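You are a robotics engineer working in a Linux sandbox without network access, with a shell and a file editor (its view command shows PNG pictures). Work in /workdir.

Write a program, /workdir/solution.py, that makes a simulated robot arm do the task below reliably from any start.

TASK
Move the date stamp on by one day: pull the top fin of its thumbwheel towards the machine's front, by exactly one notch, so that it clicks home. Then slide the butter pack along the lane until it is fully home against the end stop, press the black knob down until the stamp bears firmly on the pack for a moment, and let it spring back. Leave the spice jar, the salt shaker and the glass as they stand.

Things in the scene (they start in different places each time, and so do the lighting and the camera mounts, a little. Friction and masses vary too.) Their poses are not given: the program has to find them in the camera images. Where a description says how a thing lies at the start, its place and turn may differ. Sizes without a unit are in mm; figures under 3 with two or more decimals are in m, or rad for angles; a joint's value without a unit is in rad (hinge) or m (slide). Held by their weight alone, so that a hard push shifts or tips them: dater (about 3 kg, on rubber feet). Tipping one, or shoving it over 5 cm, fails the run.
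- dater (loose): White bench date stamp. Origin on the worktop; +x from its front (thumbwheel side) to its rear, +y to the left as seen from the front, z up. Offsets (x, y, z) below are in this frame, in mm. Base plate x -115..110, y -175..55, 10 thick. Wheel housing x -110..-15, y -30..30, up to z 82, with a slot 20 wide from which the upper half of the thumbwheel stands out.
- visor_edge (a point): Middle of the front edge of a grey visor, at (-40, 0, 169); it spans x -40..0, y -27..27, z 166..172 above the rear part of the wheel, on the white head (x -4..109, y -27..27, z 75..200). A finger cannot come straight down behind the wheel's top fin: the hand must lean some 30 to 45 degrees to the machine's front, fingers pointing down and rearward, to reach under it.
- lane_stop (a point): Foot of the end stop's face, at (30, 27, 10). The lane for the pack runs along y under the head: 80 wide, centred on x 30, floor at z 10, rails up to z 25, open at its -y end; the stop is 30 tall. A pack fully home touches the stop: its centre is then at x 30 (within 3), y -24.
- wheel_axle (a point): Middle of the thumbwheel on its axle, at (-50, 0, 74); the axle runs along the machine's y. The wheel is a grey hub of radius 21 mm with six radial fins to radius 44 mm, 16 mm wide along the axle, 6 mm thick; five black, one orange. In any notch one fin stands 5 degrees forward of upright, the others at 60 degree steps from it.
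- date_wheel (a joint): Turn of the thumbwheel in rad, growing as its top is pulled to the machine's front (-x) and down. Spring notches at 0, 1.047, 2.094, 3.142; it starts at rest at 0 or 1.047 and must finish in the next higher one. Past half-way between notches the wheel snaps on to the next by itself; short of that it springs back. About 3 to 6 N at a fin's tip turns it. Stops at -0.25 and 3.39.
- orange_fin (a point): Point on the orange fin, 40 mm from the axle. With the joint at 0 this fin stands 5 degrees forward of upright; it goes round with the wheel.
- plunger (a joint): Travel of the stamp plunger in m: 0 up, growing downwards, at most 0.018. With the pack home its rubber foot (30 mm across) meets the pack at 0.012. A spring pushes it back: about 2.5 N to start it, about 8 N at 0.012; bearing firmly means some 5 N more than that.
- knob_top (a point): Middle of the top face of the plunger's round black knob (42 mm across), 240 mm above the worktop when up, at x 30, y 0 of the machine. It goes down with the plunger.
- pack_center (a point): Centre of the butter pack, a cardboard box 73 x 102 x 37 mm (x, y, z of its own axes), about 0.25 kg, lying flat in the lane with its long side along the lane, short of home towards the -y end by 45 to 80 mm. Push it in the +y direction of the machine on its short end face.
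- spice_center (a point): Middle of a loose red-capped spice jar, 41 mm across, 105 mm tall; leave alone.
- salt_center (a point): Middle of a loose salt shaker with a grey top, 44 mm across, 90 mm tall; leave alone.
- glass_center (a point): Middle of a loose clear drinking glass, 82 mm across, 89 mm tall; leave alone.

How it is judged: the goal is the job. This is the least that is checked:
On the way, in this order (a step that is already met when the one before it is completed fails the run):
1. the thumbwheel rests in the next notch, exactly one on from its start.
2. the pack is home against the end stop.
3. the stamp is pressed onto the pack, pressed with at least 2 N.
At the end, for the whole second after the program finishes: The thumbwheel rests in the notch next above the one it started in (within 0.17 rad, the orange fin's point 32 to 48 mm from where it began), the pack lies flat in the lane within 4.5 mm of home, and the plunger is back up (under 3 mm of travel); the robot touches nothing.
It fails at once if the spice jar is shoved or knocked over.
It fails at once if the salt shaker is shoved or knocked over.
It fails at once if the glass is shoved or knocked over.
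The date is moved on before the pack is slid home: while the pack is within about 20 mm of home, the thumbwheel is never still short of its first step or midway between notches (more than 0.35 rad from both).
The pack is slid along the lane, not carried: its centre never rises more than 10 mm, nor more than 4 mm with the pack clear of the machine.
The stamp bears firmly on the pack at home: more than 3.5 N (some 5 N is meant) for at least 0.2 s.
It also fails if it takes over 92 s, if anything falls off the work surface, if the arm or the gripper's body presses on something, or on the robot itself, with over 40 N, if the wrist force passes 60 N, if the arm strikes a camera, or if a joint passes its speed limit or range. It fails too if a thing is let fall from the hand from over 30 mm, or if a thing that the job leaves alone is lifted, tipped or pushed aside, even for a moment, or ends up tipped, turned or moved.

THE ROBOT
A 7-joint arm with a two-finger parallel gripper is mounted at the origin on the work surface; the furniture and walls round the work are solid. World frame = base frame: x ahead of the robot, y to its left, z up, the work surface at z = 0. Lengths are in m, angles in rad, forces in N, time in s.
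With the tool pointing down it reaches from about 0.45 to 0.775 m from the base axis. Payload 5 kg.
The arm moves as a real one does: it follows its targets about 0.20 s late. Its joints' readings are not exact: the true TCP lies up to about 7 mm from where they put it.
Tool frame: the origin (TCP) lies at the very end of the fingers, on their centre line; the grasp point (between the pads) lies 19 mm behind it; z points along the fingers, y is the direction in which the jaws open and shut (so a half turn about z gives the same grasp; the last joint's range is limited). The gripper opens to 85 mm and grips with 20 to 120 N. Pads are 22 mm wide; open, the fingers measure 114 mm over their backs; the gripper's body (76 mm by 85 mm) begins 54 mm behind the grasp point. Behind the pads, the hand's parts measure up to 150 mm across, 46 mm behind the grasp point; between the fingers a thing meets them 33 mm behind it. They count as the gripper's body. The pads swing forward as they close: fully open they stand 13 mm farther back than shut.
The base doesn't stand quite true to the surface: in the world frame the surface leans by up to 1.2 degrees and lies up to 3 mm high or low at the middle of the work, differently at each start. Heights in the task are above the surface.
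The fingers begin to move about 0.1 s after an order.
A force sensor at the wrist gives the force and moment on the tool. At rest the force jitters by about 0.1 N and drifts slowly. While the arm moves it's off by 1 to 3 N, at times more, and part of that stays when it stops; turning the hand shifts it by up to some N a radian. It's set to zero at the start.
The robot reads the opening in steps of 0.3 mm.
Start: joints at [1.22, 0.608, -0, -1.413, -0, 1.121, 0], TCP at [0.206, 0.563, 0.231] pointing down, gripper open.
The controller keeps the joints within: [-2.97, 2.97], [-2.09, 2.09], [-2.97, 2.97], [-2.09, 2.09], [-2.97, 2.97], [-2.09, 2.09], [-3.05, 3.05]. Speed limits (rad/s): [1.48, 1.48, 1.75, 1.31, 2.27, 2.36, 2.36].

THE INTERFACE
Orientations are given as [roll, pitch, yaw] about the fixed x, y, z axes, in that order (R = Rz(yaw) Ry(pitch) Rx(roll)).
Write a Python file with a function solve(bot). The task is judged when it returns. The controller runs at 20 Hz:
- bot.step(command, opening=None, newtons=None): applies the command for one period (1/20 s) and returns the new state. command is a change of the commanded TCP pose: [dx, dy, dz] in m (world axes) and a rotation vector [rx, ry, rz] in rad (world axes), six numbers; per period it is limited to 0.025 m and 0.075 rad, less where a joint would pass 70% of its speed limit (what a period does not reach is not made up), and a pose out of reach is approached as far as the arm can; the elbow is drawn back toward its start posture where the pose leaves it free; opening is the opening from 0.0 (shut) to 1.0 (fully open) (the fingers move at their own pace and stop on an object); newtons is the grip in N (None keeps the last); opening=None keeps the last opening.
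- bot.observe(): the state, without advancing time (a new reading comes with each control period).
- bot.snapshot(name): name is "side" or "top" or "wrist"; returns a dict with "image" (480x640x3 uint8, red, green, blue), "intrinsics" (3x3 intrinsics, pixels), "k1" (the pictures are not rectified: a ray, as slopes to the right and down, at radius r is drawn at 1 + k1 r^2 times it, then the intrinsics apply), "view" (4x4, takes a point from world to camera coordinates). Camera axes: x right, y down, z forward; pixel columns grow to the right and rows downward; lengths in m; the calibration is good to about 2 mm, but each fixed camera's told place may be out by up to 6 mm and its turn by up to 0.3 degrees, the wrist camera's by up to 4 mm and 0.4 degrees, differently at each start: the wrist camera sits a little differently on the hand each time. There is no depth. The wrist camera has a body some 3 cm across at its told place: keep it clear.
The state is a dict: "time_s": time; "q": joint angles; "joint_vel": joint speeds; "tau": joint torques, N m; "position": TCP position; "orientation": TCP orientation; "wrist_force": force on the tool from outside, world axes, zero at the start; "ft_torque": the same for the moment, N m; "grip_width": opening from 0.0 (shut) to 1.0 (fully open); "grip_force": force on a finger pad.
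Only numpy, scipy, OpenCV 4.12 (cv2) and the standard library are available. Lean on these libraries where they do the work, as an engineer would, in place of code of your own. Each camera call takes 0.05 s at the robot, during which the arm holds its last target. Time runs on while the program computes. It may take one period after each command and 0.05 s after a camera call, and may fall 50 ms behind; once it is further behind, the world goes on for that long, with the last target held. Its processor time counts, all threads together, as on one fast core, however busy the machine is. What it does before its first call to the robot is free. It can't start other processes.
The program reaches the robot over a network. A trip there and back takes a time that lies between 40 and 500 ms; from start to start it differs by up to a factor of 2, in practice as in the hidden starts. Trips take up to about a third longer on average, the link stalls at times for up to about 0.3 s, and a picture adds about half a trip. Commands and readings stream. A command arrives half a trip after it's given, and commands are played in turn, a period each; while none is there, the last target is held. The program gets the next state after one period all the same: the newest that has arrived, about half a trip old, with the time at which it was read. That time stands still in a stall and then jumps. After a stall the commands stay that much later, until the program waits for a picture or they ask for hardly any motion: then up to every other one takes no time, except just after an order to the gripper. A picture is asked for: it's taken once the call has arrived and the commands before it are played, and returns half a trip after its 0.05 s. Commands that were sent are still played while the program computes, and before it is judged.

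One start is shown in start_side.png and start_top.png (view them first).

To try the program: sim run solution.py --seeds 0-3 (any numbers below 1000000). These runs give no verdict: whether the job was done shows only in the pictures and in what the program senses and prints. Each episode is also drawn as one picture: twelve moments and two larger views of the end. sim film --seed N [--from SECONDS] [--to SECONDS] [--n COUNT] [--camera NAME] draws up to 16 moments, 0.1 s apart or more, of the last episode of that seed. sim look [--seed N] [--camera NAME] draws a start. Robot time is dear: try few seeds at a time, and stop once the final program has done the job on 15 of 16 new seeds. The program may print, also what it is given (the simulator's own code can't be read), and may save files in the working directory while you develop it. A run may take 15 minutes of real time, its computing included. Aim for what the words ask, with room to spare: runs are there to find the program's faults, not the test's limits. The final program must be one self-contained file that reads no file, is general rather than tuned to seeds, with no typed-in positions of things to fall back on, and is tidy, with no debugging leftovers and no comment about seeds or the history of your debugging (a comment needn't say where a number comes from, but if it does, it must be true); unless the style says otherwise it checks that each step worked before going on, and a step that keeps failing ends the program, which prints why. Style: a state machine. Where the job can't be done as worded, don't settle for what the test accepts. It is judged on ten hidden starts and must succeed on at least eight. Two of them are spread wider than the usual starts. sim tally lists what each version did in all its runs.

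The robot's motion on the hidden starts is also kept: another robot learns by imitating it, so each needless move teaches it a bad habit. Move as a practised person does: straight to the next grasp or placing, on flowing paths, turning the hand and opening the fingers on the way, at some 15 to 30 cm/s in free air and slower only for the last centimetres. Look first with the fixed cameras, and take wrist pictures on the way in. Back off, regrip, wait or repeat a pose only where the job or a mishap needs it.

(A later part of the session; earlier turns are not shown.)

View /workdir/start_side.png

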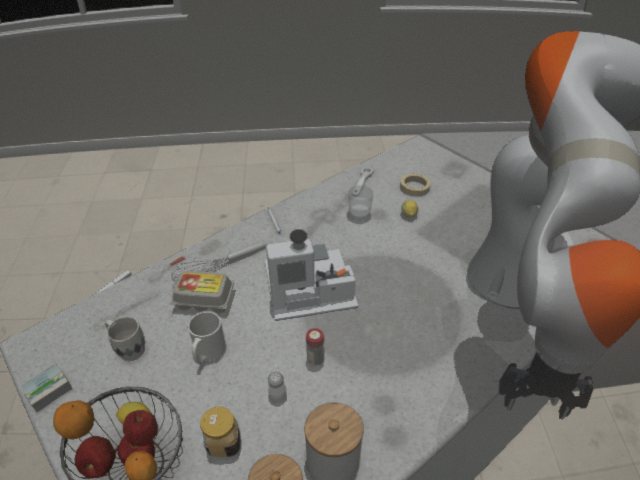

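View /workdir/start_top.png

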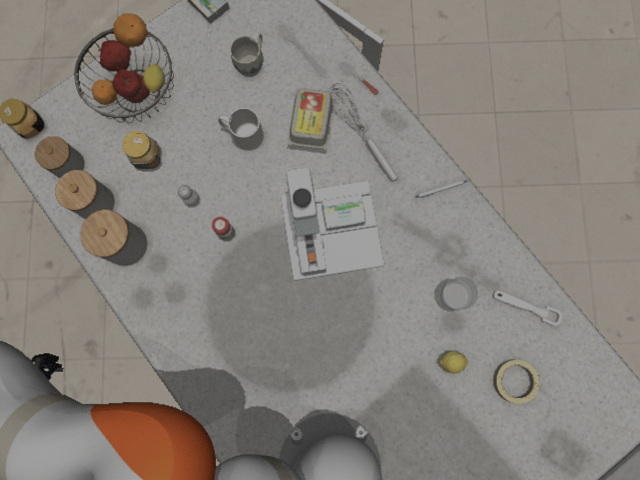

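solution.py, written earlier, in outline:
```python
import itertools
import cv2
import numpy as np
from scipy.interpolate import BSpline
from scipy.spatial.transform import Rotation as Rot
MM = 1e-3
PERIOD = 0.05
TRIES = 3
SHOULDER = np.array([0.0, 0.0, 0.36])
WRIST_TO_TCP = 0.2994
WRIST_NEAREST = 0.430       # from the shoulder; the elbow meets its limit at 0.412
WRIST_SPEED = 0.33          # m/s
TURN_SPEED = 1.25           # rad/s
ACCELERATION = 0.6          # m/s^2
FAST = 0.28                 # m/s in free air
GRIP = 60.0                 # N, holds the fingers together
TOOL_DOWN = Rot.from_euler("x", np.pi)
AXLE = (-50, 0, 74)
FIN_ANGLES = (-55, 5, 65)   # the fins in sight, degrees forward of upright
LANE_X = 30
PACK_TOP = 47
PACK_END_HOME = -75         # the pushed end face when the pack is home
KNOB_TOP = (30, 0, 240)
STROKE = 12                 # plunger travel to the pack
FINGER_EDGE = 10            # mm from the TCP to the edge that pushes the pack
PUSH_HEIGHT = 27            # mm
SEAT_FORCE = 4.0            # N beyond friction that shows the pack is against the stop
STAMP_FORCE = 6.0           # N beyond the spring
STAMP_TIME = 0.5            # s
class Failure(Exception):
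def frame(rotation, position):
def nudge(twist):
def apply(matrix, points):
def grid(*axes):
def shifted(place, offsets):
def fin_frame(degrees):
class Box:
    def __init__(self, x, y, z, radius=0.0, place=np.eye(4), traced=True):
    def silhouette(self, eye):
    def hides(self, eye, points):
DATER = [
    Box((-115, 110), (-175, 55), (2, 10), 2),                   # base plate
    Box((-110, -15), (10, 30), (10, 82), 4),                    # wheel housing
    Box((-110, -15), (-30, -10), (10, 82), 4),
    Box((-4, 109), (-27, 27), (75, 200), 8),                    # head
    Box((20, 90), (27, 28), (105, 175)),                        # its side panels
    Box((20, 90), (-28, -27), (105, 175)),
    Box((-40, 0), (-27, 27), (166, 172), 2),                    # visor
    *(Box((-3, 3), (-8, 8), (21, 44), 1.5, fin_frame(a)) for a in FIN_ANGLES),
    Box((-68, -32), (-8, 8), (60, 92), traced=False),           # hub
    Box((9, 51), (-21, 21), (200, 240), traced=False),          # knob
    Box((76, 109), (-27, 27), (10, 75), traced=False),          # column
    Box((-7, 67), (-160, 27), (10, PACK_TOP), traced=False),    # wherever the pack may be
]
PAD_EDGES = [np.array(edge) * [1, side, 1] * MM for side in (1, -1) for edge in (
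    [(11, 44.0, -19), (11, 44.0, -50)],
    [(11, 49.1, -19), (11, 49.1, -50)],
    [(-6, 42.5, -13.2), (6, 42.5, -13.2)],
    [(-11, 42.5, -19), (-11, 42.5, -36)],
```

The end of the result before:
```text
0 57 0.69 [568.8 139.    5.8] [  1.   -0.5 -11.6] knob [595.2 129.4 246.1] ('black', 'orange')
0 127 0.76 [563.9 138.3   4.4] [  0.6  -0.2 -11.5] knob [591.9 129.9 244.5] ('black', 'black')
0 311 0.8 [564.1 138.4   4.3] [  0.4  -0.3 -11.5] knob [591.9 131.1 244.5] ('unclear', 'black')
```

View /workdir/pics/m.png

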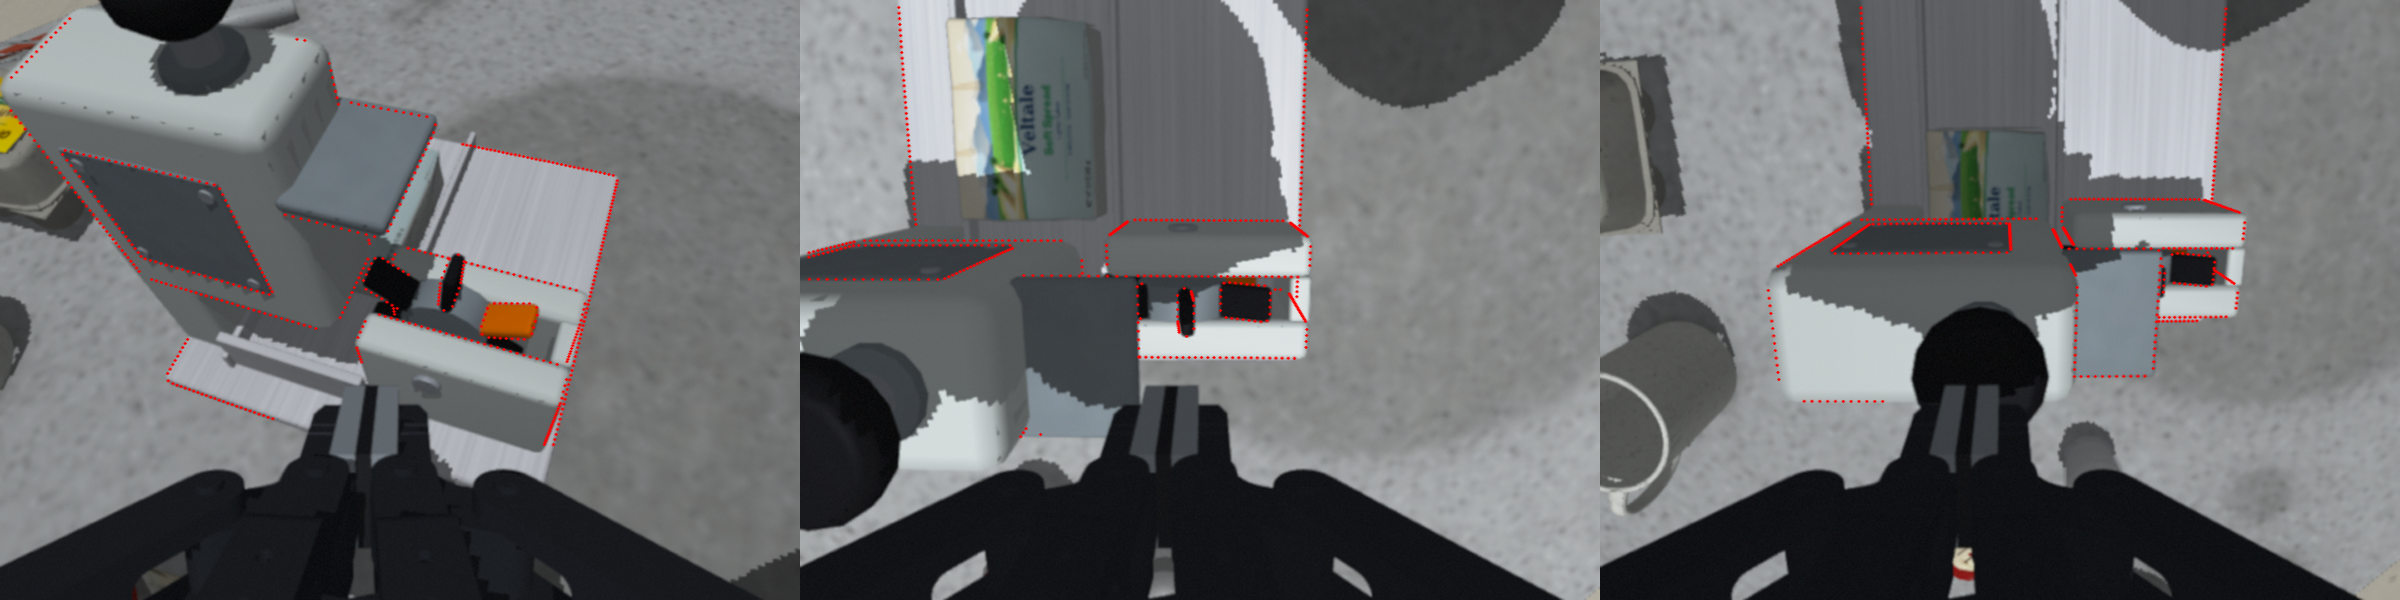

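```bash
cd /workdir; cat > dev/a5.py <<'E'
import sys; sys.path.insert(0,'.')
from solution import *
import pickle
np.set_printoptions(precision=2,suppress=True,linewidth=200)
d=pickle.load(open('data/r0.pkl','rb')); L=d['log']
def ft(i):
    s=L[i][0]; R=Rot.from_euler('xyz',s['orientation']).as_matrix(); return s['wrist_force']@R,s['ft_torque']@R
for base,idx in((range(84,90),range(91,101)),(range(205,214),range(219,227)),(range(262,268),(275,292,298))):
    b=np.mean([ft(i) for i in base],0)
    for i in idx:
        F,M=np.array(ft(i))-b; p=np.cross(F,M)/(F@F); print(i,'F tool',F,'M',M,'line pt',p*1e3,'at x=0',(p-F*p[0]/F[0])*1e3,'at y=0',(p-F*p[1]/F[1])*1e3)
# shut pads in the corrected camera
n,sh,k,P=d['shots'][5]; v=View(sh,d['mount']); s=L[-1][0]
sh0=d['shots'][2][1]; T0=frame(Rot.from_euler('xyz',d['s0']['orientation']),d['s0']['position'])
tool=np.linalg.inv(sh['view'])@sh0['view']@T0
E=[np.array(e)*[1,sd,1]*MM for sd in(1,-1) for e in([(11,1.5,-6),(11,1.5,-37)],[(11,6.6,-6),(11,6.6,-37)],[(10.5,1,-2.9),(10.5,6,-2.9)],[(11,2,-37.5),(11,6,-37.5)])]
im=cv2.resize((255*(d['shots'][4][1]['image'][...,::-1]/255.)**.6).astype(np.uint8),None,fx=8,fy=8,interpolation=cv2.INTER_CUBIC)
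for p in v.project(apply(tool,trace(E,MM)[:,:3])): cv2.circle(im,tuple((((p+.5)*8-.5)*16).astype(int).tolist()),24,(0,0,255),-1,cv2.LINE_AA,4)
cv2.imwrite('pics/m.png',im[290*8:400*8,230*8:360*8])
E
python3 dev/a5.py
```

View /workdir/pics/m.png

```bash
cd /workdir; sim film --seed 0 --from 5.3 --to 6.8 --n 12 --camera wrist
```

```text
91 F tool [-3.02 -4.16  0.97] M [ 0.73 -0.68  0.05] line pt [ 16.43  31.61 186.41] at x=0 [  0.     8.96 191.69] at y=0 [ -6.5    0.   193.79]
92 F tool [-5.95 -6.9   1.38] M [ 1.35 -1.27  0.09] line pt [ 13.62  27.99 198.3 ] at x=0 [  0.    12.19 201.47] at y=0 [-10.5    0.   203.91]
93 F tool [-7.77 -9.31  3.09] M [ 1.98 -1.6   0.11] line pt [ 24.76  44.61 196.69] at x=0 [  0.    14.93 206.53] at y=0 [-12.46   0.   211.49]
94 F tool [-7.68 -9.67  5.97] M [ 2.13 -1.63  0.13] line pt [ 44.91  72.95 176.11] at x=0 [  0.    16.4  210.99] at y=0 [-13.02   0.   221.1 ]
95 F tool [-6.28 -9.39  7.29] M [ 2.15 -1.31  0.12] line pt [ 46.59  90.99 157.33] at x=0 [ -0.    21.32 211.43] at y=0 [-14.26   0.   227.98]
96 F tool [-5.17 -9.51  7.83] M [ 2.15 -1.12  0.11] line pt [ 43.59  97.45 147.22] at x=0 [  0.    17.19 213.25] at y=0 [ -9.34   0.   227.39]
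97 F tool [-4.62 -9.44  8.83] M [ 2.17 -1.11  0.11] line pt [ 46.48 104.34 135.87] at x=0 [  0.     9.45 224.64] at y=0 [ -4.63   0.   233.48]
98 F tool [-4.72 -9.11  9.02] M [ 2.15 -1.05  0.1 ] line pt [ 45.6  106.56 131.55] at x=0 [  0.    18.52 218.68] at y=0 [ -9.59   0.   237.01]
99 F tool [-2.17 -5.03  0.61] M [ 1.13 -0.48  0.05] line pt [  0.63  26.55 221.13] at x=0 [  0.    25.08 221.3 ] at y=0 [-10.82  -0.   224.35]
100 F tool [-1.24 -2.72  0.14] M [ 0.63 -0.31  0.03] line pt [ -4.7   14.03 234.78] at x=0 [  0.    24.32 234.26] at y=0 [-11.11   0.   235.49]
219 F tool [ 4.26 -0.99 -1.77] M [0.19 0.93 0.01] line pt [ 73.73 -17.46 187.16] at x=0 [  0.    -0.26 217.81] at y=0 [ -1.13   0.   218.28]
220 F tool [ 5.53 -0.88 -2.26] M [ 0.16  1.19 -0.  ] line pt [ 73.72  -9.4  184.15] at x=0 [  0.     2.3  214.25] at y=0 [ 14.47   0.   208.34]
221 F tool [ 6.86 -0.41 -3.19] M [ 0.12  1.43 -0.01] line pt [ 79.62  -5.89 171.71] at x=0 [  0.    -1.08 208.8 ] at y=0 [-17.93   0.   217.15]
222 F tool [ 8.44 -0.34 -4.07] M [ 0.06  1.79 -0.02] line pt [ 83.15  -1.22 172.51] at x=0 [  0.     2.16 212.62] at y=0 [ 53.14   0.   186.99]
223 F tool [ 9.35  0.03 -4.68] M [ 0.02  2.01 -0.01] line pt [ 86.15   0.51 171.91] at x=0 [  0.     0.19 215.09] at y=0 [-51.05   0.   240.67]
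224 F tool [10.26 -0.   -5.04] M [ 0.    2.13 -0.02] line pt [ 82.29   1.51 167.45] at x=0 [  0.     1.54 207.89] at y=0 [ 4964.2      0.   -2231.74]
225 F tool [11.09  0.16 -5.6 ] M [-0.05  2.36 -0.02] line pt [ 85.74   3.3  169.78] at x=0 [  0.     2.07 213.1 ] at y=0 [-143.99    0.    285.85]
226 F tool [10.64 -0.26 -4.78] M [-0.    2.28 -0.01] line pt [ 79.99   0.67 177.85] at x=0 [  0.     2.6  213.82] at y=0 [107.98   0.   165.27]
275 F tool [ 1.87  0.93 -7.19] M [-0.28  0.39  0.  ] line pt [50.4  35.45 17.67] at x=0 [  0.    10.4  211.71] at y=0 [-20.93   0.   292.3 ]
292 F tool [  2.94   4.81 -26.78] M [-1.11  0.65 -0.01] line pt [23.33 39.61  9.67] at x=0 [  0.     1.48 222.14] at y=0 [ -0.91   0.   230.41]
298 F tool [  3.54   5.79 -32.8 ] M [-1.37  0.78 -0.01] line pt [22.86 39.97  9.52] at x=0 [  0.     2.61 221.33] at y=0 [ -1.6    0.   236.14]
```

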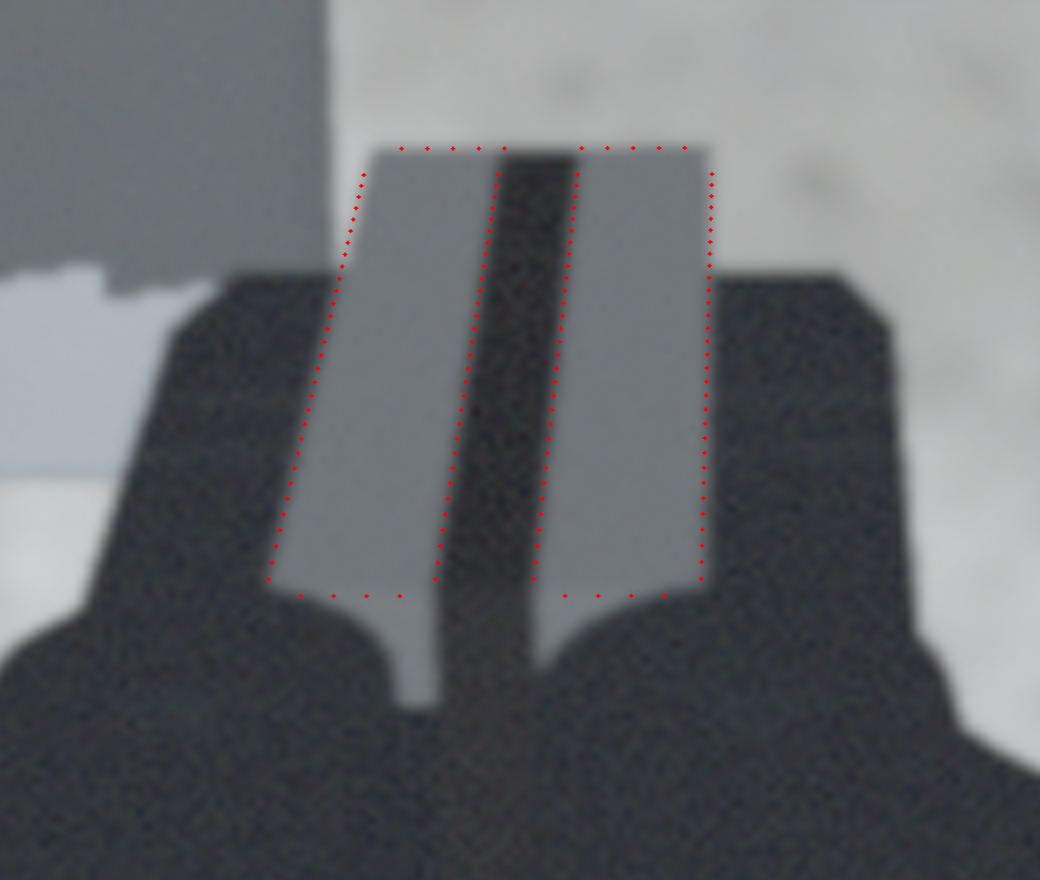

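```text
picture: /workdir/pics/part_0_0.png
```

View /workdir/pics/part_0_0.png

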